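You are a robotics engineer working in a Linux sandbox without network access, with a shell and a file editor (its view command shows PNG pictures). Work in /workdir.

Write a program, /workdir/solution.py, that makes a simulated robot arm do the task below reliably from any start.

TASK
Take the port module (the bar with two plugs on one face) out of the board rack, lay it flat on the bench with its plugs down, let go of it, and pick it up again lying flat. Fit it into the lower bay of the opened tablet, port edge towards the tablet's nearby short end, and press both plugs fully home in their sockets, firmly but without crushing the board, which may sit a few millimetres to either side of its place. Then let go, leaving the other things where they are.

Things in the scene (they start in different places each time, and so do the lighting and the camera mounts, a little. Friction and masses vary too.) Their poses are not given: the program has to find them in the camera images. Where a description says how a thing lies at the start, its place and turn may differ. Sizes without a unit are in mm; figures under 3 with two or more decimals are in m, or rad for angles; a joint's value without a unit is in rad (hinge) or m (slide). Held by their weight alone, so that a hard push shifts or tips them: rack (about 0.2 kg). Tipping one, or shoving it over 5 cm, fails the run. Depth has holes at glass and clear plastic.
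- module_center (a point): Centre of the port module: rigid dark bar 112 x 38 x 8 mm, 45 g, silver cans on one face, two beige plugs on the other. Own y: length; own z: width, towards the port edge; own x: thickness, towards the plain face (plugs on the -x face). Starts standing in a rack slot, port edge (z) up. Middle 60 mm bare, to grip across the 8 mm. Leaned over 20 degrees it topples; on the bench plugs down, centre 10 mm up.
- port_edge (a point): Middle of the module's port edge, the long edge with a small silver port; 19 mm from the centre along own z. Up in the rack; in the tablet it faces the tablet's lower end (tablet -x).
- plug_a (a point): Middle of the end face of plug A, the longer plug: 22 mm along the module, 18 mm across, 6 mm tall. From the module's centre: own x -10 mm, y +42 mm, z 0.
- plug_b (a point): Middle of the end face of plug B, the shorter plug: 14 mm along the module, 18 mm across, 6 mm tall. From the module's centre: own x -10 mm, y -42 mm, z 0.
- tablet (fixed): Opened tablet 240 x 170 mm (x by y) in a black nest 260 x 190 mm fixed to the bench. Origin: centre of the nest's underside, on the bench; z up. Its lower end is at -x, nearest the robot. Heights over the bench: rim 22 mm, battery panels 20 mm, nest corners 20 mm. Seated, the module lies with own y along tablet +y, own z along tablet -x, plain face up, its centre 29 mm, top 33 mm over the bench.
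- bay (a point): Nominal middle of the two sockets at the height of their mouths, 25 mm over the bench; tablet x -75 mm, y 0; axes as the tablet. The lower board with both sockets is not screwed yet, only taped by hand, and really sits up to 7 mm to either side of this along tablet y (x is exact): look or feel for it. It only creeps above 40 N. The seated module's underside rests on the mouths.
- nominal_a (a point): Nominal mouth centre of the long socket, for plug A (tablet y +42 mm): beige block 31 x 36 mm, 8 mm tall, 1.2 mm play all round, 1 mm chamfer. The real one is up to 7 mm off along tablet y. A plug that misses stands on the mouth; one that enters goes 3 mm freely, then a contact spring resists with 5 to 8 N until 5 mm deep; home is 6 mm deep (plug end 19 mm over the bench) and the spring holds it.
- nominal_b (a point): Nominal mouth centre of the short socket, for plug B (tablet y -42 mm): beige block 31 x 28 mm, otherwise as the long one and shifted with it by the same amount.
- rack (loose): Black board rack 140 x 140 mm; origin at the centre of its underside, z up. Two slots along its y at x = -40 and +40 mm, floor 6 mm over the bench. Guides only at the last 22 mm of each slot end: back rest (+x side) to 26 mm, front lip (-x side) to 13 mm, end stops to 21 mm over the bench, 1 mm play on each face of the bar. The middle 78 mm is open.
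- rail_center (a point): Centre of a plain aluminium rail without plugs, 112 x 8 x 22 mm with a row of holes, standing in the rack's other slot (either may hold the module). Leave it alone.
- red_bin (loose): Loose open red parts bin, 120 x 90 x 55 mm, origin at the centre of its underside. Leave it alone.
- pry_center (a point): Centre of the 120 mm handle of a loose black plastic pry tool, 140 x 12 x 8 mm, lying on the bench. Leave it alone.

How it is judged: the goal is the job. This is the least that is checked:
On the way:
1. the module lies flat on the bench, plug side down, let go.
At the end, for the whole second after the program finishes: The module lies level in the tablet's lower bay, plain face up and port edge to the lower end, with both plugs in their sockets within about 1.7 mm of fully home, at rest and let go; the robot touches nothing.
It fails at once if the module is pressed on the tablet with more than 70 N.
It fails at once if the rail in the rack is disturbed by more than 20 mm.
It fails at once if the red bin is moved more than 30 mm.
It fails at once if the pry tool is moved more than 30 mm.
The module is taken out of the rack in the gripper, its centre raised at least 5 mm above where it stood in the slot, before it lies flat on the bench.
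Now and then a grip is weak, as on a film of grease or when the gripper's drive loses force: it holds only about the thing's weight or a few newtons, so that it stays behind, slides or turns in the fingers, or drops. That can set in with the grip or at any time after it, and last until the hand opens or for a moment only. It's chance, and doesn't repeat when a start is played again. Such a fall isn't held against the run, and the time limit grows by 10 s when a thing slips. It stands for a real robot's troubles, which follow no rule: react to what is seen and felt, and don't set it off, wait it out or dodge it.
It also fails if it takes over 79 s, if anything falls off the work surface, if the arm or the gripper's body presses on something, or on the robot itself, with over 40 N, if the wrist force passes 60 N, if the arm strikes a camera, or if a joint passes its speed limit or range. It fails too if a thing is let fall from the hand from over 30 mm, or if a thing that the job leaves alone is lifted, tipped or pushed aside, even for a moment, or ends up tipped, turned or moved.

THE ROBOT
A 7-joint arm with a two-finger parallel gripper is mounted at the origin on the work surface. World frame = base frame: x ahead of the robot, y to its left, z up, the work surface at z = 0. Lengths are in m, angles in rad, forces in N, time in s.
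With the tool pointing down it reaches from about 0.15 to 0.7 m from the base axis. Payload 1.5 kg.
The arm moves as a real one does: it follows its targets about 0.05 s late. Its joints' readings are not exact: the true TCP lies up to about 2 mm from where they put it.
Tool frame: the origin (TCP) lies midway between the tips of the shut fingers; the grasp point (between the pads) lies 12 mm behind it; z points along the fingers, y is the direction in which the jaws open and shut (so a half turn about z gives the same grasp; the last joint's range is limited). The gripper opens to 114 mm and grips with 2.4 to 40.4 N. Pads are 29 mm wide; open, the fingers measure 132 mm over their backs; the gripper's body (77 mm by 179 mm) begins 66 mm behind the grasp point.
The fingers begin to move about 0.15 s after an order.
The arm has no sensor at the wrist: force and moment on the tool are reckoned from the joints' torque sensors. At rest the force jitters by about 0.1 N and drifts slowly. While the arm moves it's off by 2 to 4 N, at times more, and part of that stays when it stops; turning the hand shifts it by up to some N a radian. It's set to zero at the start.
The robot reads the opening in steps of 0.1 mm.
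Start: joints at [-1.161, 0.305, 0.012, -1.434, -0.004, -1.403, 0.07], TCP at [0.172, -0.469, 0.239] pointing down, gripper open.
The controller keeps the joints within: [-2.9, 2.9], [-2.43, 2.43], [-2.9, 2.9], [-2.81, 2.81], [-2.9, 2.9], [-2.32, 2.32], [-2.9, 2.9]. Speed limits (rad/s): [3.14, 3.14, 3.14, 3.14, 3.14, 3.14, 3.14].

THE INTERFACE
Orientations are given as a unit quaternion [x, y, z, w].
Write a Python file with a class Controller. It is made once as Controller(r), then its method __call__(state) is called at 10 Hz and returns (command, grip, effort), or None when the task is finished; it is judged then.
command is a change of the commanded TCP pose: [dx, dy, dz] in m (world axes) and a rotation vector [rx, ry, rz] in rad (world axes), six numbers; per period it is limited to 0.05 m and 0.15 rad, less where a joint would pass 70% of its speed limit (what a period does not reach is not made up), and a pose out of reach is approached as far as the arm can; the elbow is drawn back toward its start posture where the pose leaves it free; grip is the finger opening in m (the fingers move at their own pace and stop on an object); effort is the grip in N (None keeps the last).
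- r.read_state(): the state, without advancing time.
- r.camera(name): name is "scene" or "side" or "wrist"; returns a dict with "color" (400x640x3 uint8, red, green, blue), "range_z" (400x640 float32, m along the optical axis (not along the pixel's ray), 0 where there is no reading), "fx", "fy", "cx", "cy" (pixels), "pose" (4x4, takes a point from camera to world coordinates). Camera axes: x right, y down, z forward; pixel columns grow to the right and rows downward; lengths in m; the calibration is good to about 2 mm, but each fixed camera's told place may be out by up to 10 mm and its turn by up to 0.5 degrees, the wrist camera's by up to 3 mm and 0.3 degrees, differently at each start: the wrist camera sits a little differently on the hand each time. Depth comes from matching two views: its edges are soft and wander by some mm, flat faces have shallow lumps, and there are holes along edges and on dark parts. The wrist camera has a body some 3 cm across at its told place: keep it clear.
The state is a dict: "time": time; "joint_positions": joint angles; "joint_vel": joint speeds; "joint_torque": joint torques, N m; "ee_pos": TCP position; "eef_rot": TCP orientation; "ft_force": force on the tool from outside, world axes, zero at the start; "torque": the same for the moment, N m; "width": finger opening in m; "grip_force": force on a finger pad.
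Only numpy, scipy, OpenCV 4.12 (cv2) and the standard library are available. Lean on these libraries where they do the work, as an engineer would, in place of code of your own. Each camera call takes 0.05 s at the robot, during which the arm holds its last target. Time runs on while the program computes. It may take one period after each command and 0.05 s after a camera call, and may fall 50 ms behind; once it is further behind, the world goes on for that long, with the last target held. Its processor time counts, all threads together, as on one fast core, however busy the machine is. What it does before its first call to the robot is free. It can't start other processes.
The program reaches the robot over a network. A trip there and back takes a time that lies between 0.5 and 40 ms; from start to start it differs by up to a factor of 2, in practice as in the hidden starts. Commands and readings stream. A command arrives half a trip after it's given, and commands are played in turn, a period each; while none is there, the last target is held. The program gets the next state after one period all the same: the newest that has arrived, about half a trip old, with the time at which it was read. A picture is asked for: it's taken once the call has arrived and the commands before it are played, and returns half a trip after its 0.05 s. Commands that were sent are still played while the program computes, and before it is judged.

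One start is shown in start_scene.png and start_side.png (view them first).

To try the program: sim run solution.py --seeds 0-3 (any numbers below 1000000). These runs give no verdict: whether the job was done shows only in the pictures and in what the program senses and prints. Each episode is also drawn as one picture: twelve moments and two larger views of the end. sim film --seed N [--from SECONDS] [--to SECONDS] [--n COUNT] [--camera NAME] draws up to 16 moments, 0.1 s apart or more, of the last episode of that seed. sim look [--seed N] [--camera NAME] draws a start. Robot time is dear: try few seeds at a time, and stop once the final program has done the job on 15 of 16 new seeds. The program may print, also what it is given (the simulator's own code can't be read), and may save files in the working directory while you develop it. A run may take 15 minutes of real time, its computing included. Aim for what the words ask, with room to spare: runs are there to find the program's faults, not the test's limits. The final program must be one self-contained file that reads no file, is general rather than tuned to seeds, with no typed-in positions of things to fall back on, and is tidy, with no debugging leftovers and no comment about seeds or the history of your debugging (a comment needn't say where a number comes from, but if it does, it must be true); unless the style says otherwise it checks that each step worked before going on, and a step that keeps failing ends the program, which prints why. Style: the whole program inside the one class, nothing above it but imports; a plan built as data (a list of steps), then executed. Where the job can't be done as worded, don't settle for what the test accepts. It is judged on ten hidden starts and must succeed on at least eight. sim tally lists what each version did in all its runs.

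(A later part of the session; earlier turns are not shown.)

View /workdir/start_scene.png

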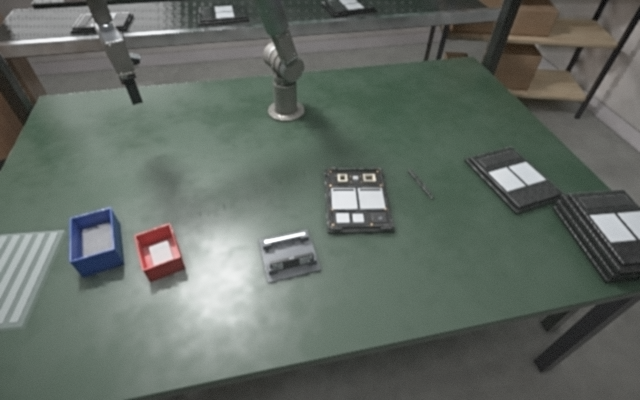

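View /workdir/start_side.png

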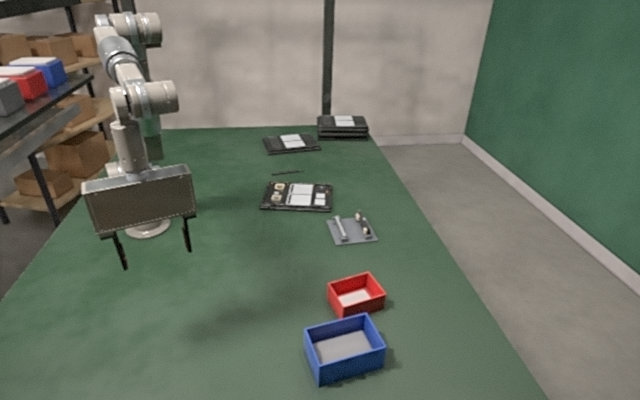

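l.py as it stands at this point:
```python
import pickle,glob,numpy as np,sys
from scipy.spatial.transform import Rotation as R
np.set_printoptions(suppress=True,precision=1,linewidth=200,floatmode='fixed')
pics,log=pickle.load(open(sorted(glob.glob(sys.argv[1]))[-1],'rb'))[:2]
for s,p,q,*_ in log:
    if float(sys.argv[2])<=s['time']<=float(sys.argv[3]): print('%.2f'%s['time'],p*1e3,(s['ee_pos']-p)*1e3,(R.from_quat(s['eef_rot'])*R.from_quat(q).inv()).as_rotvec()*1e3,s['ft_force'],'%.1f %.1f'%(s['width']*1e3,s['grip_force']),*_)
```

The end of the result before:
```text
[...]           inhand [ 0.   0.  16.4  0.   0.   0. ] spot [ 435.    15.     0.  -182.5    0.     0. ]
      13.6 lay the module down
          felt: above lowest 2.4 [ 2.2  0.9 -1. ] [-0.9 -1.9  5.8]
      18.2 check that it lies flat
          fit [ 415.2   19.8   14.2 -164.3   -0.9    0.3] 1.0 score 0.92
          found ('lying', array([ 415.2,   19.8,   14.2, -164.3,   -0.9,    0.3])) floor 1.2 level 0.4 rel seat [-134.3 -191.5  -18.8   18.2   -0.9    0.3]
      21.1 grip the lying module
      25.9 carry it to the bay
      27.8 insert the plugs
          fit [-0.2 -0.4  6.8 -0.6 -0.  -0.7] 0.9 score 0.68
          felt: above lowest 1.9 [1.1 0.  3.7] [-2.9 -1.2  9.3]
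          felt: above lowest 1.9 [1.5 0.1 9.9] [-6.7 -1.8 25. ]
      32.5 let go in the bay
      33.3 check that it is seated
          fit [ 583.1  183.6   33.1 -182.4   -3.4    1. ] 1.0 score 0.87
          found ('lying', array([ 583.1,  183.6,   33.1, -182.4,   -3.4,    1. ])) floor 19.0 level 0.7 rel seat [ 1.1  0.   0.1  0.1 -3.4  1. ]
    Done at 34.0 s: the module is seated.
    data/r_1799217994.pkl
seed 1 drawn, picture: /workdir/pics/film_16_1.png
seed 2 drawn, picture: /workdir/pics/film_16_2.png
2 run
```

View /workdir/pics/film_16_1.png

```bash
cd /workdir; python3 l.py data/r_1799218004.pkl 10.5 13.3;echo; python3 l.py data/r_1799218004.pkl 19.5 37;  python3 l.py data/r_1799217994.pkl 21 26;python3 - <<'E'
import pickle,numpy as np
for f in ('data/r_1799218004.pkl','data/r_1799217994.pkl'):
    log=pickle.load(open(f,'rb'))[1]
    print([(round(s['time'],1),int(np.argmax(abs(s['joint_vel']))),round(abs(s['joint_vel']).max(),2)) for s,*_ in log if abs(s['joint_vel']).max()>1.5])
E
```

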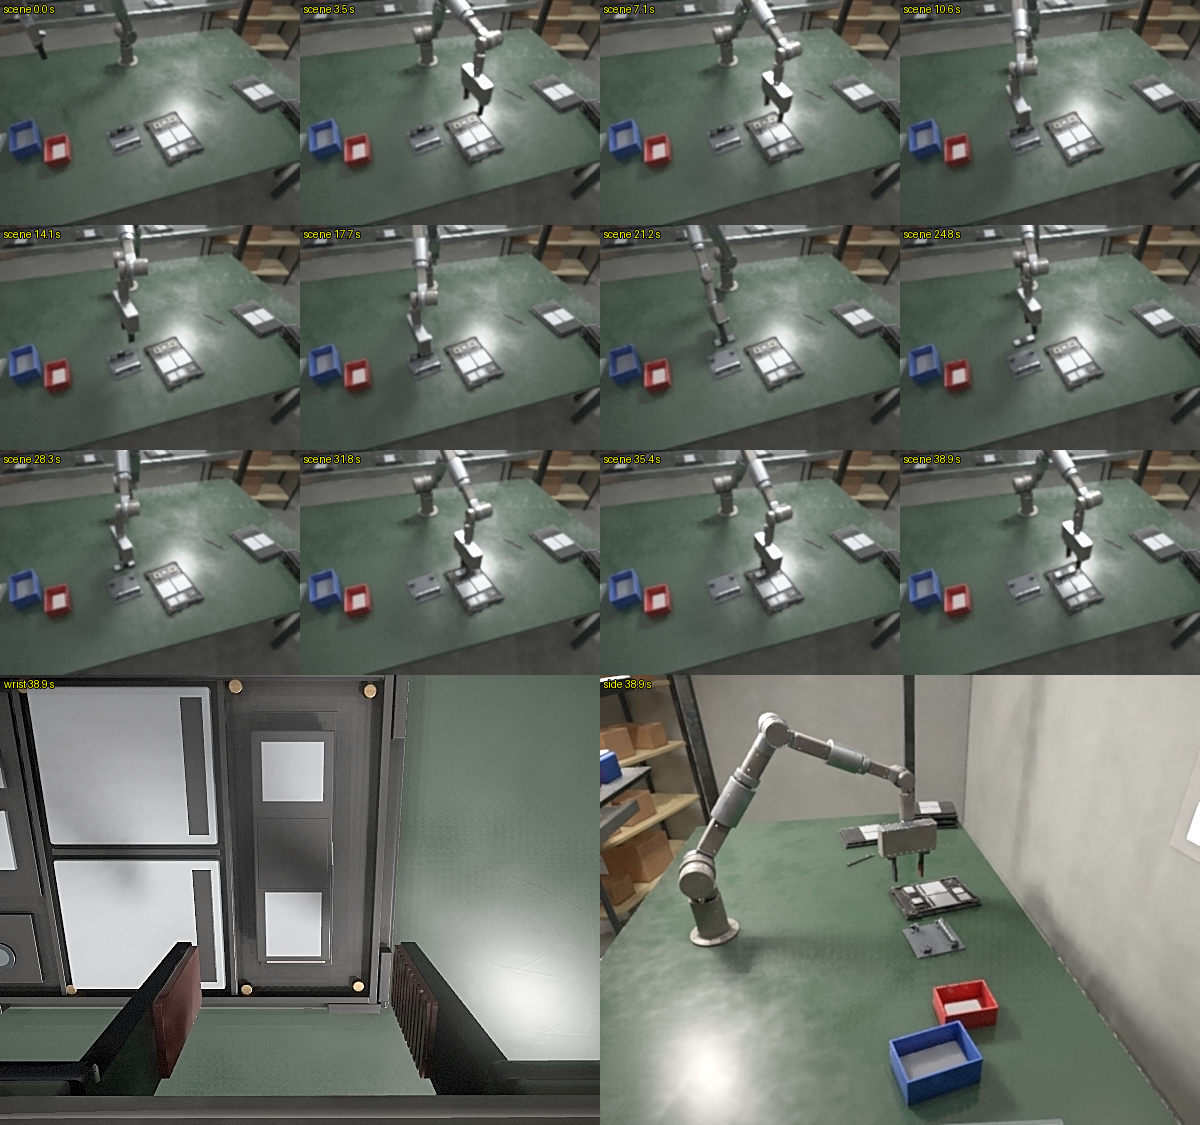

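```text
10.57 [ 601.6 -144.0   49.0] [ 0.4 -1.0  3.3] [-0.3 -1.7 -0.6] [ 0.8  1.3 -0.0] 34.0 0.0 grip the standing module
10.68 [ 601.6 -144.0   45.8] [ 0.9 -0.9  5.9] [-0.3 -2.6 -0.3] [ 0.4  0.5 -0.2] 34.0 0.0 grip the standing module
10.78 [ 601.6 -144.0   42.0] [ 1.7 -1.0  7.9] [-0.3 -3.8 -0.3] [-0.1  0.2  1.3] 34.0 0.0 grip the standing module
10.88 [ 601.6 -144.0   38.1] [ 2.3 -0.9  8.4] [-0.3 -5.4 -0.1] [ 1.8  0.8 -0.1] 34.0 0.0 grip the standing module
10.97 [ 601.6 -144.0   34.3] [ 1.5 -0.5  7.7] [ 0.2 -3.2 -0.0] [0.7 1.4 0.9] 34.0 0.0 grip the standing module
11.07 [ 601.6 -144.0   31.1] [ 0.9 -0.2  6.4] [ 0.5 -1.8  0.2] [0.7 1.3 0.3] 34.0 0.0 grip the standing module
11.18 [ 601.6 -144.0   28.9] [0.6 0.0 4.7] [ 0.8 -1.2  0.3] [0.6 0.6 1.5] 34.0 0.0 grip the standing module
11.28 [ 601.6 -144.0   28.1] [0.5 0.2 2.5] [ 1.0 -0.8  0.4] [-0.0 -0.4 -0.5] 34.0 0.0 grip the standing module
11.38 [ 601.6 -144.0   28.1] [0.4 0.3 0.6] [ 1.1 -0.5  0.4] [ 1.6  1.1 -0.2] 34.0 0.0 grip the standing module
11.47 [ 601.6 -144.0   28.1] [0.4 0.2 0.1] [ 1.0 -0.6  0.4] [1.3 0.0 0.4] 34.0 0.0 grip the standing module
11.57 [ 601.6 -144.0   28.1] [0.4 0.2 0.1] [ 0.9 -0.7  0.3] [ 1.4  0.2 -0.1] 34.0 0.0 grip the standing module
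11.68 [ 601.6 -144.0   28.1] [ 0.3 -0.1  0.2] [ 0.5 -0.6 -0.1] [ 0.9 -0.1 -0.6] 34.0 0.0 grip the standing module
11.78 [ 601.6 -144.0   28.1] [ 0.2 -0.3  0.2] [ 0.4 -0.5 -0.3] [ 0.6  0.1 -1.1] 34.0 0.0 grip the standing module
11.88 [ 601.6 -144.0   28.1] [ 0.2 -0.4  0.2] [ 0.3 -0.6 -0.4] [ 0.5 -0.5 -0.9] 33.1 0.0 grip the standing module
11.97 [ 601.6 -144.0   28.1] [ 0.2 -0.4  0.2] [ 0.2 -0.7 -0.5] [ 0.7 -0.5 -0.7] 24.5 0.0 grip the standing module
12.07 [ 601.6 -144.0   28.1] [ 0.2 -0.4  0.2] [ 0.2 -0.7 -0.7] [ 0.9 -0.7 -0.5] 13.5 0.0 grip the standing module
12.18 [ 601.6 -144.0   28.1] [ 0.2 -0.4  0.2] [ 0.2 -0.6 -0.8] [ 0.9 -0.7 -0.7] 7.9 38.0 grip the standing module
12.28 [ 601.6 -144.0   31.2] [ 0.2 -0.4 -2.9] [ 0.2 -0.6 -0.8] [ 0.8 -0.7 -0.5] 7.9 38.0 lift the standing module
12.38 [ 601.6 -144.0   38.6] [  0.2  -0.4 -10.3] [ 0.2 -0.6 -0.8] [ 0.7 -0.8 -0.6] 8.0 4.1 lift the standing module
12.47 [ 601.6 -144.0   47.5] [ -1.3  -0.1 -18.7] [ 1.2  4.1 -2.1] [ 1.2  1.2 -1.3] 8.1 2.4 lift the standing module
12.57 [ 601.6 -144.0   54.9] [ -2.7   0.1 -19.0] [ 1.1  8.9 -3.5] [-0.7  2.2 -1.1] 8.0 2.5 lift the standing module
12.68 [ 601.6 -144.0   58.0] [ -1.6  -0.4 -11.4] [-0.4  5.5 -2.3] [0.5 1.4 0.1] 4.0 0.0 free the hand
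12.78 [ 601.6 -144.0   64.9] [-0.0 -0.8 -9.8] [-1.9  0.3 -1.5] [-0.1  0.6 -0.8] 0.5 0.0 free the hand
12.88 [ 601.6 -144.0   71.8] [ -0.5  -0.3 -12.5] [-0.8  1.7 -0.8] [-0.1  0.5 -1.5] 0.4 0.0 free the hand
12.97 [ 601.6 -144.0   74.9] [-1.4 -0.2 -8.3] [-0.0  4.4 -0.6] [ 1.0  0.2 -0.1] 0.4 0.0 free the hand
13.07 [ 599.4 -133.4   91.8] [  1.5 -11.1 -18.5] [-0.6  1.8 -0.2] [-0.1  1.1 -1.0] 0.4 0.0 look for the module
13.18 [ 595.4 -113.6  123.1] [  5.7 -30.5 -44.7] [ 0.2 -2.1 -2.1] [ 1.3  1.1 -2.6] 0.4 0.0 look for the module
13.28 [ 593.2 -103.0  140.0] [  0.1 -34.5 -40.8] [ -6.3  10.8 -12.6] [ 0.4 -0.9 -2.6] 1.2 0.0 look for the module

19.51 [ 506.8 -112.6   58.0] [10.7 -4.9  1.8] [-18.0  73.2   6.7] [-0.5  1.4 -1.7] 7.9 38.0 lay the module down
19.61 [ 504.9 -112.0   58.0] [ 5.3 -5.9  1.6] [-13.6  37.0   3.4] [-1.0  0.8 -0.9] 7.9 38.0 lay the module down
19.71 [ 504.9 -112.0   54.6] [ 0.8 -5.0  4.7] [-8.8  8.9  3.5] [-1.2 -0.5 -2.3] 7.9 38.0 lay the module down
19.81 [ 504.9 -112.0   46.6] [ 0.1 -5.3 13.0] [-10.1  -3.2   3.4] [-1.6 -0.5 -1.1] 7.9 38.0 lay the module down
19.91 [ 504.9 -112.0   37.0] [ 1.7 -5.0 19.8] [-14.4  -7.9   5.2] [0.2 1.5 0.8] 7.9 38.0 lay the module down
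20.01 [ 504.9 -112.0   29.0] [ 2.3 -2.2 19.5] [-13.2  -8.2  10.7] [-0.5  0.9 -1.1] 7.9 38.0 lay the module down
20.11 [ 504.9 -112.0   25.7] [ 2.3 -4.3 13.3] [-17.2  -8.0   6.5] [ 0.1  1.3 -1.4] 7.9 38.0 lay the module down
20.21 [ 504.9 -112.0   25.7] [ 1.5 -6.1  6.1] [-16.3  -6.8   2.4] [-2.2  0.4 -0.9] 7.9 38.0 lay the module down
20.31 [ 504.9 -112.0   25.7] [ 1.1 -6.9  3.0] [-15.0  -5.7  -1.7] [-0.5  1.0 -2.7] 7.9 38.0 lay the module down
20.41 [ 504.9 -112.0   24.9] [ 1.2 -3.7  3.1] [-9.6 -4.6  0.2] [-0.7  0.6 -0.8] 7.9 38.0 lay the module down
20.51 [ 504.9 -112.0   24.1] [ 1.1 -1.1  3.0] [-6.5 -3.3  2.5] [-0.8 -0.4 -0.2] 7.9 38.0 lay the module down
20.61 [ 504.9 -112.0   23.3] [0.6 1.9 2.3] [-2.9 -1.8  4.9] [-0.6 -0.6 -0.4] 7.9 38.0 lay the module down
20.71 [ 504.9 -112.0   22.5] [-0.0  1.6  1.8] [-1.9 -1.0  3.1] [-2.1 -0.6  1.3] 7.9 38.0 lay the module down
20.81 [ 504.9 -112.0   21.7] [-0.4  0.8  1.5] [-0.9 -0.5  1.7] [-0.9 -0.9  0.1] 7.9 38.0 lay the module down
20.91 [ 504.9 -112.0   20.9] [-0.5  0.1  1.4] [-0.3 -0.3  0.7] [-1.4  0.4 -1.4] 7.9 38.0 lay the module down
21.01 [ 504.9 -112.0   20.1] [-0.5 -0.2  1.4] [ 0.0 -0.2  0.1] [-0.1  0.8 -0.5] 7.9 38.0 lay the module down
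21.11 [ 504.9 -112.0   19.3] [-0.4 -0.2  1.4] [ 0.2 -0.2 -0.1] [-0.7 -0.7 -0.6] 7.9 38.0 lay the module down
21.21 [ 504.9 -112.0   18.5] [-0.3 -0.1  1.4] [ 0.4 -0.1 -0.1] [ 0.7 -0.8 -1.4] 7.9 38.0 lay the module down
21.31 [ 504.9 -112.0   17.7] [0.0 0.0 1.7] [ 1.2 -0.6 -0.1] [-0.9  1.1  2.1] 7.9 38.0 lay the module down
21.41 [ 504.9 -112.0   18.4] [0.3 0.0 0.8] [ 3.0 -1.5  1.3] [-1.9  0.9  5.9] 7.9 38.0 lay the module down
21.51 [ 504.9 -112.0   19.2] [ 0.9 -0.1 -0.1] [ 2.3 -2.4  0.8] [-3.2  1.2  7.3] 7.9 38.0 lay the module down
21.61 [ 504.9 -112.0   19.2] [ 0.9 -0.2 -0.1] [ 3.7 -1.9  0.9] [-1.9  1.4  7.9] 7.9 38.0 lay the module down
21.71 [ 504.9 -112.0   19.2] [ 0.9 -0.1 -0.1] [ 3.3 -1.4  0.6] [-2.5  0.7  7.0] 7.9 38.0 lay the module down
21.81 [ 504.9 -112.0   19.2] [ 0.9 -0.1 -0.1] [ 3.8 -1.3  0.7] [-1.9  0.9  7.6] 7.9 38.0 lay the module down
21.91 [ 504.9 -112.0   19.2] [ 0.9 -0.2 -0.1] [ 4.2 -1.3  0.9] [-2.3  1.0  8.1] 7.9 38.0 lay the module down
22.01 [ 504.9 -112.0   19.2] [ 0.6 -0.1 -0.4] [ 6.8 -0.1 -2.3] [0.2 0.0 1.3] 8.7 0.1 lay the module down
22.11 [ 504.9 -112.0   19.2] [-1.8  0.7 -2.0] [14.3  5.4 -9.7] [-1.0  0.4  0.2] 11.5 0.1 lay the module down
22.21 [ 504.9 -112.0   19.2] [-1.5 -0.1 -1.7] [ 6.9  3.4 -3.5] [-1.1 -0.1 -0.8] 15.4 0.1 lay the module down
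22.31 [ 504.9 -112.0   19.2] [-1.1 -0.3 -1.1] [ 4.4  2.2 -2.5] [-0.7  0.2 -0.4] 19.4 0.1 lay the module down
22.41 [ 504.9 -112.0   19.2] [-0.7 -0.2 -0.6] [ 2.8  1.2 -1.5] [-0.9  0.6 -0.1] 23.4 0.1 lay the module down
22.51 [ 504.2 -112.2   20.2] [ 0.3  0.1 -1.2] [ 1.7  0.6 -0.8] [-1.2  0.4  0.4] 25.7 0.1 lay the module down
22.61 [ 502.3 -112.6   22.7] [ 2.2  0.7 -3.3] [ 1.2  0.3 -0.0] [-2.1  1.5 -0.2] 25.9 0.1 lay the module down
22.71 [ 499.4 -113.1   26.4] [ 4.3  1.8 -5.4] [ 0.2 -0.4  1.5] [ 0.0  1.5 -1.7] 26.0 0.1 lay the module down
22.81 [ 496.1 -113.8   30.7] [ 5.7  3.2 -6.8] [ 0.3 -0.4  4.1] [-0.7  0.6 -0.8] 26.0 0.1 lay the module down
22.91 [ 492.6 -114.5   35.3] [ 6.3  3.8 -7.5] [ 0.4 -0.3  5.2] [-0.4  1.1 -1.2] 26.0 0.1 lay the module down
23.01 [ 489.3 -115.2   39.7] [ 6.2  2.6 -7.3] [-0.2 -0.7  3.1] [-1.6  1.7 -0.1] 26.0 0.0 lay the module down
23.11 [ 486.5 -115.7   43.3] [ 5.3  1.8 -6.4] [-0.3 -0.6  1.7] [-0.6 -0.6 -0.5] 26.0 0.0 lay the module down
23.21 [ 484.5 -116.1   45.9] [ 3.9  0.9 -4.8] [-0.4 -0.5  0.5] [ 0.6  0.5 -0.8] 26.0 0.0 lay the module down
23.31 [ 483.8 -116.3   46.8] [ 1.9 -0.1 -2.5] [-0.8 -0.5 -0.3] [-0.4 -0.1 -0.3] 26.0 0.0 lay the module down
23.41 [ 483.9 -115.4   47.4] [ 0.1 -2.2 -1.0] [  1.4 -13.3  -1.8] [ 0.3  0.5 -1.1] 26.0 0.0 check that it lies flat
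23.51 [ 484.0 -113.0   48.9] [-2.2 -4.8 -2.8] [  8.8 -42.3  -3.0] [-0.7 -0.3 -0.6] 26.0 0.0 check that it lies flat
23.61 [ 484.3 -109.5   51.2] [-4.5 -5.8 -6.5] [ 19.8 -71.2  -3.0] [-1.1 -0.6 -0.8] 26.8 0.0 check that it lies flat
23.71 [ 484.7 -105.0   54.1] [-4.2 -7.1 -7.7] [ 27.9 -97.7  -5.1] [-1.0  0.0 -0.2] 35.6 0.0 check that it lies flat
23.81 [485.0 -99.9  57.4] [-3.9 -7.3 -8.0] [  27.7 -117.8    5.5] [-0.9 -0.6 -0.0] 46.5 0.0 check that it lies flat
23.91 [485.5 -94.5  60.9] [-3.7 -5.6 -7.7] [  35.1 -129.5    1.8] [-0.7  1.8 -1.1] 57.8 0.0 check that it lies flat
24.01 [485.9 -89.1  64.4] [-2.8 -5.9 -5.9] [  32.3 -136.8    5.2] [-1.0  0.2  0.1] 69.2 0.0 check that it lies flat
24.11 [486.3 -84.0  67.7] [-2.7 -6.0 -5.3] [  30.7 -133.3    4.2] [0.4 1.9 0.3] 78.1 0.0 check that it lies flat
24.21 [486.6 -79.6  70.6] [-2.3 -5.1 -4.5] [  27.8 -122.2    4.2] [ 0.3  0.5 -1.7] 79.8 0.0 check that it lies flat
24.31 [486.9 -76.0  72.9] [-1.9 -3.7 -3.5] [  23.6 -103.1    4.1] [-0.4  0.2 -0.9] 80.0 0.0 check that it lies flat
24.41 [487.1 -73.6  74.4] [-1.1 -0.3 -2.2] [ 19.1 -76.5   7.0] [ 0.2  0.4 -0.8] 80.0 0.0 check that it lies flat
24.51 [487.1 -72.8  75.0] [-0.5  2.6 -0.8] [ 12.5 -42.2   7.4] [ 1.1  1.3 -0.9] 80.0 0.0 check that it lies flat
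24.61 [487.1 -72.8  75.0] [0.1 4.5 0.3] [  7.0 -14.8   7.0] [ 0.8  1.4 -0.6] 80.0 0.0 check that it lies flat
24.71 [487.1 -72.8  75.0] [1.1 3.4 0.8] [ 2.9 -7.3  5.0] [-0.1  2.0  0.6] 80.0 0.0 check that it lies flat
24.81 [487.1 -72.8  75.0] [-0.6  1.1  0.6] [ 0.7 -1.3  1.2] [ 0.5  0.6 -0.1] 80.0 0.0 check that it lies flat
24.91 [487.1 -72.8  75.0] [-1.7 -0.4  0.3] [ 0.4  2.5 -1.5] [ 1.3  0.7 -0.2] 80.0 0.0 check that it lies flat
25.01 [487.1 -72.8  75.0] [-1.5 -1.4  0.2] [ 0.3  2.3 -3.5] [ 1.5  1.3 -0.6] 80.0 0.0 check that it lies flat
25.11 [487.1 -72.8  75.0] [-1.0 -1.2  0.1] [ 0.3  1.5 -3.1] [ 1.7  2.0 -0.2] 80.0 0.0 check that it lies flat
25.21 [487.1 -72.8  75.0] [-0.6 -0.5  0.0] [ 0.3  0.8 -1.4] [0.7 1.7 1.1] 80.0 0.0 check that it lies flat
25.31 [487.1 -72.8  75.0] [-0.0  0.3 -0.0] [0.2 0.0 0.4] [1.1 1.5 0.4] 80.0 0.0 check that it lies flat
25.41 [487.1 -72.8  75.0] [ 0.2  0.8 -0.0] [ 0.1 -0.4  1.5] [ 0.1  0.7 -0.5] 80.0 0.0 check that it lies flat
25.51 [487.1 -72.8  75.0] [ 0.3  0.9 -0.0] [ 0.0 -0.5  1.8] [ 0.4  1.1 -0.5] 80.0 0.0 check that it lies flat
25.61 [487.1 -72.8  75.0] [0.3 0.6 0.0] [-0.0 -0.5  1.4] [ 0.7  0.9 -0.3] 80.0 0.0 check that it lies flat
25.71 [487.1 -72.8  75.0] [0.2 0.2 0.0] [-0.1 -0.5  0.6] [ 1.7  1.9 -0.6] 80.0 0.0 check that it lies flat
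25.81 [487.1 -72.8  75.0] [ 0.2 -0.1  0.0] [-0.1 -0.5 -0.1] [ 1.1  1.6 -0.3] 80.0 0.0 check that it lies flat
25.91 [487.1 -72.8  75.0] [ 0.1 -0.2  0.0] [-0.1 -0.5 -0.4] [ 0.7  2.0 -0.6] 80.0 0.0 check that it lies flat
26.01 [487.1 -72.8  75.0] [ 0.1 -0.2  0.0] [-0.0 -0.5 -0.4] [ 1.0  1.7 -0.5] 80.0 0.0 check that it lies flat
26.11 [487.1 -72.8  75.0] [ 0.1 -0.2  0.0] [ 0.0 -0.5 -0.3] [ 0.9  1.3 -0.8] 80.0 0.0 check that it lies flat
26.21 [487.1 -72.8  75.0] [ 0.1 -0.1  0.0] [ 0.0 -0.5 -0.2] [ 0.7  1.9 -0.9] 80.0 0.0 check that it lies flat
26.31 [488.0 -75.8  71.1] [-0.8  3.0  3.9] [-0.0  0.2  0.2] [ 1.2  1.0 -0.8] 80.0 0.0 grip the lying module
26.48 [490.0 -83.3  61.3] [-2.8 10.4 12.9] [-0.4  1.6  2.9] [ 0.3  0.8 -1.1] 80.0 0.0 grip the lying module
26.58 [492.7 -93.1  48.6] [-3.2 19.0 20.2] [1.4 0.3 7.6] [0.7 2.3 0.9] 79.2 0.0 grip the lying module
26.68 [ 495.5 -102.9   35.8] [-2.6 19.0 22.3] [-0.7 -2.3  6.5] [1.6 2.2 0.8] 70.5 0.0 grip the lying module
26.78 [ 497.5 -110.5   26.1] [-3.0 15.4 18.9] [-0.8  0.0  3.7] [0.3 0.6 0.4] 59.5 0.0 grip the lying module
26.88 [ 498.4 -113.5   22.1] [-2.5  7.9 10.0] [-0.1  1.3 -0.3] [ 1.4  1.0 -2.3] 52.9 0.0 grip the lying module
26.98 [ 498.4 -113.5   22.1] [-1.7 -1.9  1.6] [-2.2  0.8 -7.0] [-0.0  0.1 -1.8] 52.1 0.0 grip the lying module
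27.08 [ 498.4 -113.5   22.1] [-2.0 -2.4 -0.8] [ 0.2  4.2 -5.1] [ 0.7 -0.1 -0.2] 52.0 0.0 grip the lying module
27.18 [ 498.4 -113.5   22.1] [-0.7  0.0 -0.4] [1.0 2.3 0.1] [-0.2  0.2 -0.9] 52.0 0.0 grip the lying module
27.28 [ 498.4 -113.5   22.1] [ 0.1  1.3 -0.2] [1.0 0.9 2.7] [ 0.3  0.5 -1.5] 52.0 0.0 grip the lying module
27.38 [ 498.4 -113.5   22.1] [-0.1  0.5  0.0] [0.3 0.7 1.4] [-0.0  1.7 -1.4] 52.0 0.0 grip the lying module
27.48 [ 498.4 -113.5   22.1] [-0.1  0.1  0.2] [0.0 0.3 0.6] [-0.0  0.2 -1.1] 52.0 0.0 grip the lying module
27.58 [ 498.4 -113.5   22.1] [-0.0  0.0  0.4] [-0.1 -0.1  0.3] [-0.5  0.8 -0.8] 52.0 0.0 grip the lying module
27.68 [ 498.4 -113.5   22.1] [-0.1 -0.0  0.1] [-0.0  0.0 -0.1] [-0.0  0.4 -0.4] 52.0 0.0 grip the lying module
27.78 [ 498.4 -113.5   22.1] [-0.1 -0.1 -0.1] [ 0.0  0.2 -0.2] [0.0 1.0 0.1] 52.0 0.0 grip the lying module
27.88 [ 498.4 -113.5   22.1] [-0.1 -0.1 -0.2] [ 0.0  0.3 -0.2] [ 0.4  1.3 -0.2] 52.0 0.0 grip the lying module
27.98 [ 498.4 -113.5   22.1] [-0.1 -0.0 -0.2] [ 0.0  0.3 -0.2] [ 0.3  1.5 -0.2] 52.0 0.0 grip the lying module
28.08 [ 498.4 -113.5   21.0] [-0.0 -0.0  1.0] [ 0.0  0.2 -0.1] [ 0.7  1.2 -0.2] 52.0 0.0 grip the lying module
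28.18 [ 498.4 -113.5   18.1] [ 0.0 -0.0  3.7] [-0.1  0.0 -0.1] [ 1.1  1.5 -0.5] 52.0 0.0 grip the lying module
28.28 [ 498.4 -113.5   14.4] [ 0.3 -0.1  6.1] [-0.1 -0.0 -0.1] [1.1 0.4 0.0] 52.0 0.0 grip the lying module
28.38 [ 498.4 -113.5   10.7] [ 1.7 -0.3  7.3] [-0.5 -2.7 -0.2] [ 0.8 -1.2  0.4] 52.0 0.0 grip the lying module
28.48 [ 498.4 -113.5    7.8] [ 2.6 -0.4  6.5] [-0.8 -5.0 -0.1] [0.6 0.8 0.7] 52.0 0.0 grip the lying module
28.58 [ 498.4 -113.5    6.6] [ 1.5 -0.2  3.6] [-0.4 -2.7 -0.1] [ 0.9  0.6 -0.4] 52.0 0.0 grip the lying module
28.68 [ 498.4 -113.5    6.6] [ 0.2 -0.0  0.9] [ 0.2  0.7 -0.2] [-0.1  1.2 -1.0] 52.0 0.0 grip the lying module
28.78 [ 498.4 -113.5    6.6] [ 0.2 -0.1 -0.0] [ 0.0  0.1 -0.1] [ 1.3  0.4 -0.6] 52.0 0.0 grip the lying module
28.88 [ 498.4 -113.5    6.6] [ 0.1 -0.1 -0.0] [-0.0  0.1 -0.1] [ 0.9  0.8 -1.1] 52.0 0.0 grip the lying module
28.98 [ 498.4 -113.5    6.6] [ 0.0 -0.0  0.0] [-0.0  0.0 -0.1] [ 1.2  1.0 -1.2] 52.0 0.0 grip the lying module
29.08 [ 498.4 -113.5    6.6] [-0.1 -0.0  0.0] [-0.0  0.1 -0.1] [ 1.6  1.5 -0.6] 52.0 0.0 grip the lying module
29.18 [ 498.4 -113.5    6.6] [-0.2  0.0 -0.2] [ 0.1  0.6 -0.1] [ 1.8  2.0 -1.3] 51.2 0.0 grip the lying module
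29.28 [ 498.4 -113.5    6.6] [-0.4  0.0 -0.3] [ 0.1  0.9 -0.1] [ 1.3  1.9 -0.9] 42.4 0.0 grip the lying module
29.38 [ 498.4 -113.5    6.6] [-0.4  0.1 -0.3] [ 0.1  0.7 -0.3] [ 0.5  1.2 -0.3] 37.6 38.0 grip the lying module
29.48 [ 498.4 -113.5    9.3] [-0.4  0.1 -2.9] [ 0.0  0.4 -0.3] [ 0.7  1.4 -0.0] 37.6 38.0 carry it to the bay
29.58 [ 498.4 -113.5   15.8] [-0.4  0.1 -9.5] [ 0.0  0.2 -0.3] [ 0.8  1.2 -0.1] 37.6 38.0 carry it to the bay
29.68 [ 498.4 -113.5   24.3] [ -1.7   0.4 -17.2] [ 1.3  4.9 -0.5] [ 1.0  1.7 -1.9] 37.6 38.0 carry it to the bay
29.78 [ 498.4 -113.5   32.8] [ -3.9   0.5 -18.7] [ 2.2 12.1 -0.6] [-0.9  1.5 -1.8] 37.6 38.0 carry it to the bay
29.88 [ 498.4 -113.5   39.4] [ -1.1  -0.1 -15.1] [ 0.6  4.0 -0.5] [-0.0  0.3 -1.9] 37.6 38.0 carry it to the bay
29.98 [ 498.4 -113.5   42.0] [ 0.8 -0.3 -8.3] [-0.4 -1.6 -0.3] [ 0.7  0.3 -0.7] 37.6 38.0 carry it to the bay
30.08 [ 501.0 -109.2   42.0] [-2.5 -4.4 -2.1] [-0.2 -0.2 -0.2] [0.1 0.1 0.0] 37.6 38.0 carry it to the bay
30.18 [508.2 -97.4  42.0] [-10.4 -15.9   0.1] [ 0.4  3.1 -1.2] [ 0.8  1.2 -1.6] 37.6 38.0 carry it to the bay
30.28 [518.9 -79.8  42.0] [-18.1 -31.1   2.0] [ -2.9   0.4 -11.6] [-2.4 -0.8 -0.8] 37.6 38.0 carry it to the bay
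30.38 [532.1 -58.0  42.0] [-22.1 -40.4   3.1] [ -4.0  -3.2 -13.6] [-0.5  0.9 -1.1] 37.6 38.0 carry it to the bay
30.48 [546.8 -33.8  42.0] [-24.1 -41.2   2.8] [ 0.5 -4.3 -7.0] [ 0.6  2.1 -0.0] 37.6 38.0 carry it to the bay
30.58 [562.0  -8.7  42.0] [-25.5 -42.6   2.9] [ 0.5 -4.2 -3.5] [-0.1 -0.0 -0.6] 37.6 38.0 carry it to the bay
30.68 [576.7  15.6  42.0] [-25.3 -42.8   3.0] [ 0.7 -4.3 -4.6] [ 0.2  0.6 -1.5] 37.6 38.0 carry it to the bay
30.78 [589.9  37.4  42.0] [-23.3 -39.7   3.0] [ 1.2 -4.6 -5.6] [ 0.2  0.2 -0.3] 37.6 38.0 carry it to the bay
30.88 [600.6  55.0  42.0] [-19.4 -32.4   3.0] [ 1.4 -5.5 -3.8] [-0.8 -0.3 -1.5] 37.6 38.0 carry it to the bay
30.98 [607.7  66.8  42.0] [-12.8 -20.0   2.9] [ 5.0 -9.8  0.1] [ 0.8  1.2 -1.0] 37.6 38.0 carry it to the bay
31.08 [610.3  71.0  42.0] [-5.7 -8.6  2.9] [  4.0 -10.1   0.5] [ 0.7  1.2 -1.7] 37.6 38.0 carry it to the bay
31.18 [610.3  71.0  42.0] [0.1 1.6 2.7] [ 4.7 -9.7  1.5] [ 0.8  2.4 -0.5] 37.6 38.0 carry it to the bay
31.28 [610.3  71.0  42.0] [0.9 2.9 1.9] [ 2.2 -5.5  1.5] [ 0.1 -0.8 -0.6] 37.6 38.0 carry it to the bay
31.38 [610.4  71.4  38.6] [-0.2  1.7  4.6] [ 2.7 -1.2  2.9] [ 1.1  0.2 -0.7] 37.6 38.0 insert the plugs
31.57 [610.5  71.8  35.1] [-1.2  0.3  6.6] [3.4 3.4 4.0] [-1.4  0.7  0.2] 37.6 38.0 insert the plugs
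31.67 [610.5  71.8  35.1] [ 1.3 -0.3  3.7] [ 2.6 -2.0  0.4] [ 0.6  1.7 -1.5] 37.6 38.0 insert the plugs
31.77 [610.5  71.8  35.1] [ 2.5 -0.8  1.0] [ 1.7 -4.7 -2.4] [ 0.2  1.0 -2.2] 37.6 38.0 insert the plugs
31.87 [610.5  71.8  35.1] [ 2.1 -1.1  0.7] [ 0.7 -4.0 -2.4] [-1.2  1.0 -0.2] 37.6 38.0 insert the plugs
31.97 [610.5  71.8  35.1] [ 1.4 -1.1  0.4] [ 0.1 -2.6 -2.1] [ 0.1  1.9 -0.6] 37.6 38.0 insert the plugs
32.07 [610.5  71.8  35.1] [ 0.8 -0.8  0.2] [-0.4 -1.3 -1.5] [ 0.6  0.9 -0.4] 37.6 38.0 insert the plugs
32.17 [610.5  71.8  35.1] [ 0.4 -0.4  0.1] [-0.2 -0.7 -1.3] [-0.3  1.1 -0.7] 37.6 38.0 insert the plugs
32.27 [610.5  71.8  34.3] [ 0.2 -0.1  0.8] [-0.2 -0.3 -0.5] [-0.1 -0.2 -0.4] 37.6 38.0 insert the plugs
32.37 [610.5  71.8  33.5] [-0.1  0.1  1.5] [-0.1  0.3  0.0] [ 0.1  0.8 -0.3] 37.6 38.0 insert the plugs
32.47 [610.5  71.8  32.7] [-0.5  0.1  1.4] [-0.2  1.2  0.2] [-0.1  0.8  0.7] 37.6 38.0 insert the plugs
32.57 [610.5  71.8  31.9] [-0.3  0.1  1.3] [-0.1  0.9  0.3] [-0.7  0.4 -0.7] 37.6 38.0 insert the plugs
32.67 [610.5  71.8  31.1] [-0.1  0.1  1.3] [-0.1  0.7  0.3] [ 0.1  0.7 -0.1] 37.6 38.0 insert the plugs
32.77 [610.5  71.8  30.3] [-0.0  0.0  1.2] [-0.0  0.6  0.3] [-0.8  0.6  0.2] 37.6 38.0 insert the plugs
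32.87 [610.5  71.8  29.5] [0.0 0.0 1.2] [0.0 0.5 0.2] [ 0.2  0.4 -0.1] 37.6 38.0 insert the plugs
32.97 [610.5  71.8  28.7] [0.0 0.0 1.2] [0.0 0.5 0.2] [0.2 0.8 0.8] 37.6 38.0 insert the plugs
33.07 [610.5  71.8  27.9] [0.1 0.0 1.2] [0.0 0.4 0.2] [-0.7  0.5  0.6] 37.6 38.0 insert the plugs
33.17 [610.5  71.8  27.1] [ 0.1 -0.0  1.2] [-0.1  0.4  0.3] [-0.5  0.7 -0.0] 37.6 38.0 insert the plugs
33.27 [610.5  71.8  26.3] [ 0.2 -0.3  1.5] [ 0.0  0.2 -0.2] [-0.2  1.0  1.4] 37.6 38.0 insert the plugs
33.37 [610.5  71.8  25.5] [ 0.2 -0.3  2.1] [-0.4  0.2 -0.1] [-0.1  0.4  3.0] 37.6 38.0 insert the plugs
33.47 [610.5  71.8  24.7] [ 0.2 -0.3  2.7] [-0.6 -0.1 -0.1] [-1.2  0.7  4.9] 37.6 38.0 insert the plugs
33.57 [610.5  71.8  23.9] [ 0.4 -0.3  3.1] [-0.7 -1.0  0.0] [-1.8  0.2  6.7] 37.6 38.0 insert the plugs
33.67 [610.5  71.8  23.1] [ 0.7 -0.3  3.4] [-0.7 -1.8 -0.1] [-1.7  0.2  6.3] 37.6 38.0 insert the plugs
33.77 [610.5  71.8  22.3] [ 0.9 -0.2  3.8] [-0.6 -2.2  1.4] [-0.2  0.5  7.8] 37.6 38.0 insert the plugs
33.87 [610.5  71.8  21.5] [ 1.3 -0.1  4.1] [-1.0 -3.8  0.7] [-0.6  0.8  6.8] 37.6 38.0 insert the plugs
33.97 [610.5  71.8  21.5] [ 1.3 -0.0  3.8] [-0.5 -3.6  0.5] [-0.7  0.0 10.6] 37.6 38.0 insert the plugs
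34.07 [610.5  71.8  21.5] [1.3 0.0 3.8] [-0.9 -3.8  0.5] [-0.8 -0.4 10.7] 37.6 38.0 insert the plugs
34.17 [610.5  71.8  20.7] [1.3 0.0 4.6] [-0.8 -3.8  0.5] [-0.7 -0.3 10.4] 37.6 38.0 insert the plugs
34.27 [610.5  71.8  19.9] [1.3 0.0 5.4] [-0.8 -3.8  0.5] [-1.1 -0.3 11.1] 37.6 38.0 insert the plugs
34.37 [610.5  71.8  19.1] [1.3 0.0 6.1] [-1.2 -3.8  0.5] [-2.0 -0.7 13.7] 37.6 38.0 insert the plugs
34.47 [610.5  71.8  18.3] [1.3 0.0 6.9] [-1.6 -3.9  0.5] [-3.0 -0.8 15.8] 37.6 38.0 insert the plugs
34.57 [610.5  71.8  17.5] [1.3 0.0 7.7] [-2.2 -4.1  0.5] [-3.6 -0.5 18.1] 37.6 38.0 insert the plugs
34.67 [610.5  71.8  16.7] [1.3 0.0 8.4] [-2.2 -4.3  0.4] [-4.3 -0.5 20.1] 37.6 38.0 insert the plugs
34.77 [610.5  71.8  15.9] [1.3 0.0 9.2] [-2.3 -4.4  0.4] [-5.0 -0.6 21.8] 37.6 38.0 insert the plugs
34.87 [610.5  71.8  15.1] [ 1.3  0.0 10.0] [-2.4 -4.5  0.4] [-5.3 -0.3 23.7] 37.6 38.0 insert the plugs
34.97 [610.5  71.8  15.1] [1.3 0.0 9.9] [-2.5 -4.6  0.4] [-6.0 -0.5 25.8] 37.6 38.1 insert the plugs
35.07 [610.5  71.8  15.1] [1.3 0.0 9.9] [-2.6 -4.7  0.4] [-6.5 -0.4 26.9] 37.6 38.1 insert the plugs
35.17 [610.5  71.8  15.1] [1.3 0.0 9.9] [-2.6 -4.7  0.4] [-6.5 -0.2 27.0] 37.6 38.1 insert the plugs
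35.27 [610.5  71.8  16.7] [1.3 0.0 8.4] [-2.6 -4.8  0.4] [-6.5 -0.3 26.8] 37.6 38.1 insert the plugs
35.37 [610.5  71.8  20.1] [1.3 0.0 5.0] [-2.6 -4.8  0.4] [-6.6 -0.3 26.8] 37.6 38.1 insert the plugs
35.47 [610.5  71.8  23.5] [1.3 0.0 1.6] [-2.6 -4.6  0.5] [-5.4 -0.2 25.9] 37.6 38.0 insert the plugs
35.57 [610.5  71.8  25.0] [1.3 0.0 0.1] [-2.6 -4.2  0.5] [-2.5 -0.2 17.6] 37.6 38.0 insert the plugs
35.67 [610.5  71.8  25.0] [1.3 0.0 0.2] [-2.1 -3.5  0.5] [-0.1  0.2 12.6] 37.6 38.0 insert the plugs
35.77 [610.5  71.8  25.0] [ 1.3 -0.0  0.2] [-1.9 -3.3  0.5] [ 0.0  0.3 11.8] 37.6 38.0 insert the plugs
35.87 [610.5  71.8  25.0] [ 1.3 -0.0  0.2] [-1.9 -3.3  0.5] [-0.0  0.4 11.8] 37.6 38.0 let go in the bay
35.97 [610.5  71.8  25.0] [1.3 0.0 0.2] [-1.8 -3.3  0.5] [-0.0  0.3 11.9] 37.6 38.0 let go in the bay
36.07 [610.5  71.8  25.0] [ 1.3  0.1 -0.2] [-1.3 -3.8  0.7] [0.7 0.2 1.5] 38.5 0.0 let go in the bay
36.17 [610.5  71.8  25.0] [-0.5  0.3 -1.4] [-0.6  1.4 -0.8] [-0.3  1.3  0.6] 47.2 0.0 let go in the bay
36.27 [610.5  71.8  28.2] [-1.3  0.0 -4.6] [-1.6  4.2  0.1] [-0.1  0.9  1.7] 51.1 0.0 let go in the bay
36.37 [610.5  71.8  35.0] [  0.1   0.4 -11.5] [-0.4 -0.3  0.4] [1.4 1.1 0.0] 51.6 0.0 let go in the bay
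36.47 [610.5  71.8  41.9] [ -4.1  -0.2 -17.4] [-2.4 12.6  0.7] [-0.1  0.4 -1.6] 51.6 0.0 let go in the bay
36.57 [610.5  71.8  45.0] [ -3.0  -0.0 -12.4] [-2.0  9.7  1.0] [ 0.7  0.8 -1.2] 51.6 0.0 let go in the bay
36.67 [606.3  92.0  60.0] [  4.5 -19.7 -19.0] [-2.3 -0.5 -0.8] [-0.0  0.4  0.1] 51.6 0.0 check that it is seated
36.77 [602.1 112.2  75.0] [  6.8 -40.2 -28.1] [-6.4  3.0 -6.2] [ 2.4  1.1 -3.5] 51.6 0.0 check that it is seated
36.87 [602.1 112.2  75.0] [  2.6 -22.7 -11.5] [ -5.1   4.2 -15.0] [ 1.1  0.5 -0.3] 52.4 0.0 check that it is seated
36.97 [602.1 112.2  75.0] [0.7 8.9 1.5] [14.8 -4.3 12.1] [-2.0  8.9  1.4] 61.2 0.0 check that it is seated
21.02 [423.0  59.9  75.0] [ 0.1 -0.7 -0.0] [ 0.0  0.1 -1.5] [-0.0 -0.3 -1.0] 80.0 0.0 check that it lies flat
21.12 [422.4  57.0  71.1] [0.6 2.5 3.9] [ 0.0  0.1 -2.5] [ 0.0  0.0 -1.1] 80.0 0.0 grip the lying module
21.30 [420.9  49.5  61.3] [ 2.3  9.8 12.8] [ 1.1 -1.1 -5.4] [ 0.7 -0.2 -1.7] 80.0 0.0 grip the lying module
21.40 [419.1  39.9  48.6] [ 3.5 15.4 21.3] [ 2.1 -3.1 -6.7] [-0.7  0.5 -0.3] 79.2 0.0 grip the lying module
21.50 [417.2  30.2  35.9] [ 4.2 16.4 23.9] [ 1.3 -4.8 -7.0] [ 0.2  1.0 -0.5] 70.5 0.0 grip the lying module
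21.60 [415.8  22.8  26.1] [ 3.1 13.8 20.8] [ 0.7 -2.9 -6.6] [-0.2 -1.4  1.1] 59.5 0.0 grip the lying module
21.70 [415.2  19.8  22.2] [ 0.7  7.0 12.7] [ 0.4  0.9 -5.7] [ 0.0 -0.6 -0.5] 52.9 0.0 grip the lying module
21.80 [415.2  19.8  22.2] [-0.7 -1.6  4.2] [-1.9  1.6 -8.3] [ 0.7 -2.3 -0.9] 52.1 0.0 grip the lying module
21.90 [415.2  19.8  22.2] [-0.4 -1.9  0.9] [ 0.8 -0.0 -7.8] [ 0.3 -2.8 -0.6] 52.0 0.0 grip the lying module
22.00 [415.2  19.8  22.2] [-0.2 -0.8  0.4] [ 1.0  0.6 -3.5] [ 0.6 -2.5 -0.7] 52.0 0.0 grip the lying module
22.10 [415.2  19.8  22.2] [-0.2 -0.2 -0.2] [ 0.3  1.3 -1.4] [ 0.6 -1.5 -0.3] 52.0 0.0 grip the lying module
22.20 [415.2  19.8  22.2] [-0.4 -0.1 -0.8] [-0.3  2.3 -0.5] [-0.1  0.4  0.3] 52.0 0.0 grip the lying module
22.30 [415.2  19.8  22.2] [-0.6 -0.2 -1.3] [-0.8  3.5 -0.3] [ 0.2 -0.5  0.2] 52.0 0.0 grip the lying module
22.40 [415.2  19.8  22.2] [-0.6 -0.2 -1.3] [-0.9  3.4 -0.2] [ 0.4 -1.9 -0.2] 52.0 0.0 grip the lying module
22.50 [415.2  19.8  22.2] [-0.2 -0.2 -0.5] [-0.4  1.3 -0.3] [-0.8 -2.2 -1.0] 52.0 0.0 grip the lying module
22.60 [415.2  19.8  22.2] [ 0.2 -0.2  0.3] [ 0.1 -0.7 -0.3] [-0.9 -3.2 -1.9] 52.0 0.0 grip the lying module
22.70 [415.2  19.8  22.2] [ 0.3 -0.1  0.6] [ 0.4 -1.6 -0.3] [-0.4 -1.9 -0.6] 52.0 0.0 grip the lying module
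22.80 [415.2  19.8  22.2] [ 0.3 -0.1  0.7] [ 0.5 -1.7 -0.3] [-0.5 -2.0 -0.5] 52.0 0.0 grip the lying module
22.90 [415.2  19.8  22.2] [ 0.3 -0.0  0.6] [ 0.4 -1.4 -0.2] [-0.3 -1.6 -0.3] 52.0 0.0 grip the lying module
23.00 [415.2  19.8  22.2] [ 0.2 -0.0  0.4] [ 0.3 -1.0 -0.2] [-0.5 -1.5  0.2] 52.0 0.0 grip the lying module
23.10 [415.2  19.8  22.2] [ 0.1 -0.0  0.3] [ 0.2 -0.7 -0.1] [-0.8 -1.4  0.4] 52.0 0.0 grip the lying module
23.20 [415.2  19.8  22.2] [ 0.1 -0.0  0.2] [ 0.1 -0.4 -0.0] [-0.8 -1.6  0.6] 52.0 0.0 grip the lying module
23.30 [415.2  19.8  22.2] [ 0.0 -0.0  0.1] [ 0.1 -0.2 -0.0] [-0.9 -1.2  0.7] 52.0 0.0 grip the lying module
23.40 [415.2  19.8  22.2] [ 0.0 -0.0  0.1] [ 0.0 -0.2 -0.0] [-1.1 -1.2  0.7] 52.0 0.0 grip the lying module
23.50 [415.2  19.8  21.0] [0.0 0.0 1.2] [ 0.0 -0.1  0.0] [-1.2 -1.5  0.9] 52.0 0.0 grip the lying module
23.60 [415.2  19.8  18.2] [0.1 0.0 3.8] [ 0.1 -0.5  0.0] [-1.0 -1.5  0.3] 52.0 0.0 grip the lying module
23.70 [415.2  19.8  14.4] [0.5 0.1 6.8] [ 0.7 -2.6  0.0] [-0.8 -1.1  0.5] 52.0 0.0 grip the lying module
23.80 [415.2  19.8  10.7] [1.1 0.2 8.4] [ 1.2 -5.3  0.1] [-0.6 -2.3  1.3] 52.0 0.0 grip the lying module
23.90 [415.2  19.8   7.8] [0.7 0.2 7.2] [ 1.1 -4.0  0.1] [-0.4  0.1  1.0] 52.0 0.0 grip the lying module
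24.00 [415.2  19.8   6.7] [0.4 0.2 4.2] [ 0.7 -2.4  0.0] [ 0.3 -0.2 -0.6] 52.0 0.0 grip the lying module
24.10 [415.2  19.8   6.7] [0.1 0.1 1.3] [ 0.4 -1.0 -0.0] [-0.2 -1.1  0.6] 52.0 0.0 grip the lying module
24.20 [415.2  19.8   6.7] [0.0 0.0 0.2] [ 0.2 -0.5 -0.1] [ 1.0 -0.9 -0.0] 52.0 0.0 grip the lying module
24.30 [415.2  19.8   6.7] [ 0.1 -0.0  0.0] [ 0.0 -0.2 -0.0] [ 0.7 -1.3  0.3] 52.0 0.0 grip the lying module
24.40 [415.2  19.8   6.7] [-0.0 -0.0 -0.2] [-0.1  0.4 -0.0] [ 0.8 -1.8 -0.1] 52.0 0.0 grip the lying module
24.50 [415.2  19.8   6.7] [-0.2 -0.0 -0.4] [-0.2  0.9  0.0] [ 0.8 -1.3 -0.2] 52.0 0.0 grip the lying module
24.60 [415.2  19.8   6.7] [-0.3 -0.1 -0.6] [-0.4  1.4  0.0] [ 0.9 -1.4  0.7] 52.0 0.0 grip the lying module
24.70 [415.2  19.8   6.7] [-0.4 -0.1 -0.8] [-0.5  1.9  0.0] [ 0.8 -2.1  0.3] 52.0 0.0 grip the lying module
24.80 [415.2  19.8   6.7] [-0.5 -0.1 -1.0] [-0.6  2.4  0.0] [ 0.0 -2.1  0.5] 52.0 0.0 grip the lying module
24.90 [415.2  19.8   6.7] [-0.5 -0.1 -0.9] [-0.5  2.2  0.0] [ 0.8 -2.5  0.8] 52.0 0.0 grip the lying module
25.00 [415.2  19.8   6.7] [-0.1 -0.0 -0.2] [-0.1  0.5 -0.0] [ 0.6 -1.7 -0.3] 52.0 0.0 grip the lying module
25.10 [415.2  19.8   6.7] [0.3 0.0 0.4] [ 0.2 -1.1 -0.0] [ 0.2 -0.4 -0.9] 52.0 0.0 grip the lying module
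25.20 [415.2  19.8   6.7] [0.4 0.1 0.7] [ 0.4 -1.8  0.0] [ 0.5 -0.8 -1.8] 52.0 0.0 grip the lying module
25.30 [415.2  19.8   6.7] [0.3 0.1 0.7] [ 0.4 -1.8  0.0] [ 0.4 -0.7 -2.1] 52.0 0.0 grip the lying module
25.40 [415.2  19.8   6.7] [0.3 0.1 0.6] [ 0.3 -1.4  0.0] [ 0.0 -1.1 -1.7] 52.0 0.0 grip the lying module
25.50 [415.2  19.8   6.7] [0.2 0.1 0.4] [ 0.3 -1.0  0.0] [-0.7 -0.9 -0.9] 52.0 0.0 grip the lying module
25.60 [415.2  19.8   6.7] [0.2 0.0 0.5] [ 0.3 -1.1  0.0] [-0.3 -1.4 -0.5] 51.2 0.0 grip the lying module
25.70 [415.2  19.8   6.7] [0.2 0.1 0.5] [ 0.3 -1.1 -0.0] [-0.5 -1.4 -0.6] 42.4 0.0 grip the lying module
25.80 [415.2  19.8   6.7] [0.3 0.1 0.5] [ 0.3 -1.3 -0.1] [ 0.2 -1.3 -0.5] 37.6 38.0 grip the lying module
25.90 [415.2  19.8   9.8] [ 0.3  0.1 -2.6] [ 0.3 -1.3 -0.0] [ 0.3 -1.4 -0.5] 37.6 38.0 carry it to the bay
26.00 [415.2  19.8  17.4] [ 0.1  0.0 -9.6] [ 0.3 -1.2 -0.1] [ 0.6 -0.4 -0.4] 37.6 38.0 carry it to the bay
[(19.4, 6, np.float64(1.89)), (19.5, 6, np.float64(2.06)), (19.6, 6, np.float64(1.83)), (23.7, 2, np.float64(2.1)), (23.8, 0, np.float64(2.02)), (23.9, 6, np.float64(1.75))]
[(14.3, 5, np.float64(1.53)), (14.4, 0, np.float64(2.06)), (14.5, 0, np.float64(2.23)), (14.6, 0, np.float64(2.15)), (14.7, 0, np.float64(1.62))]
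```

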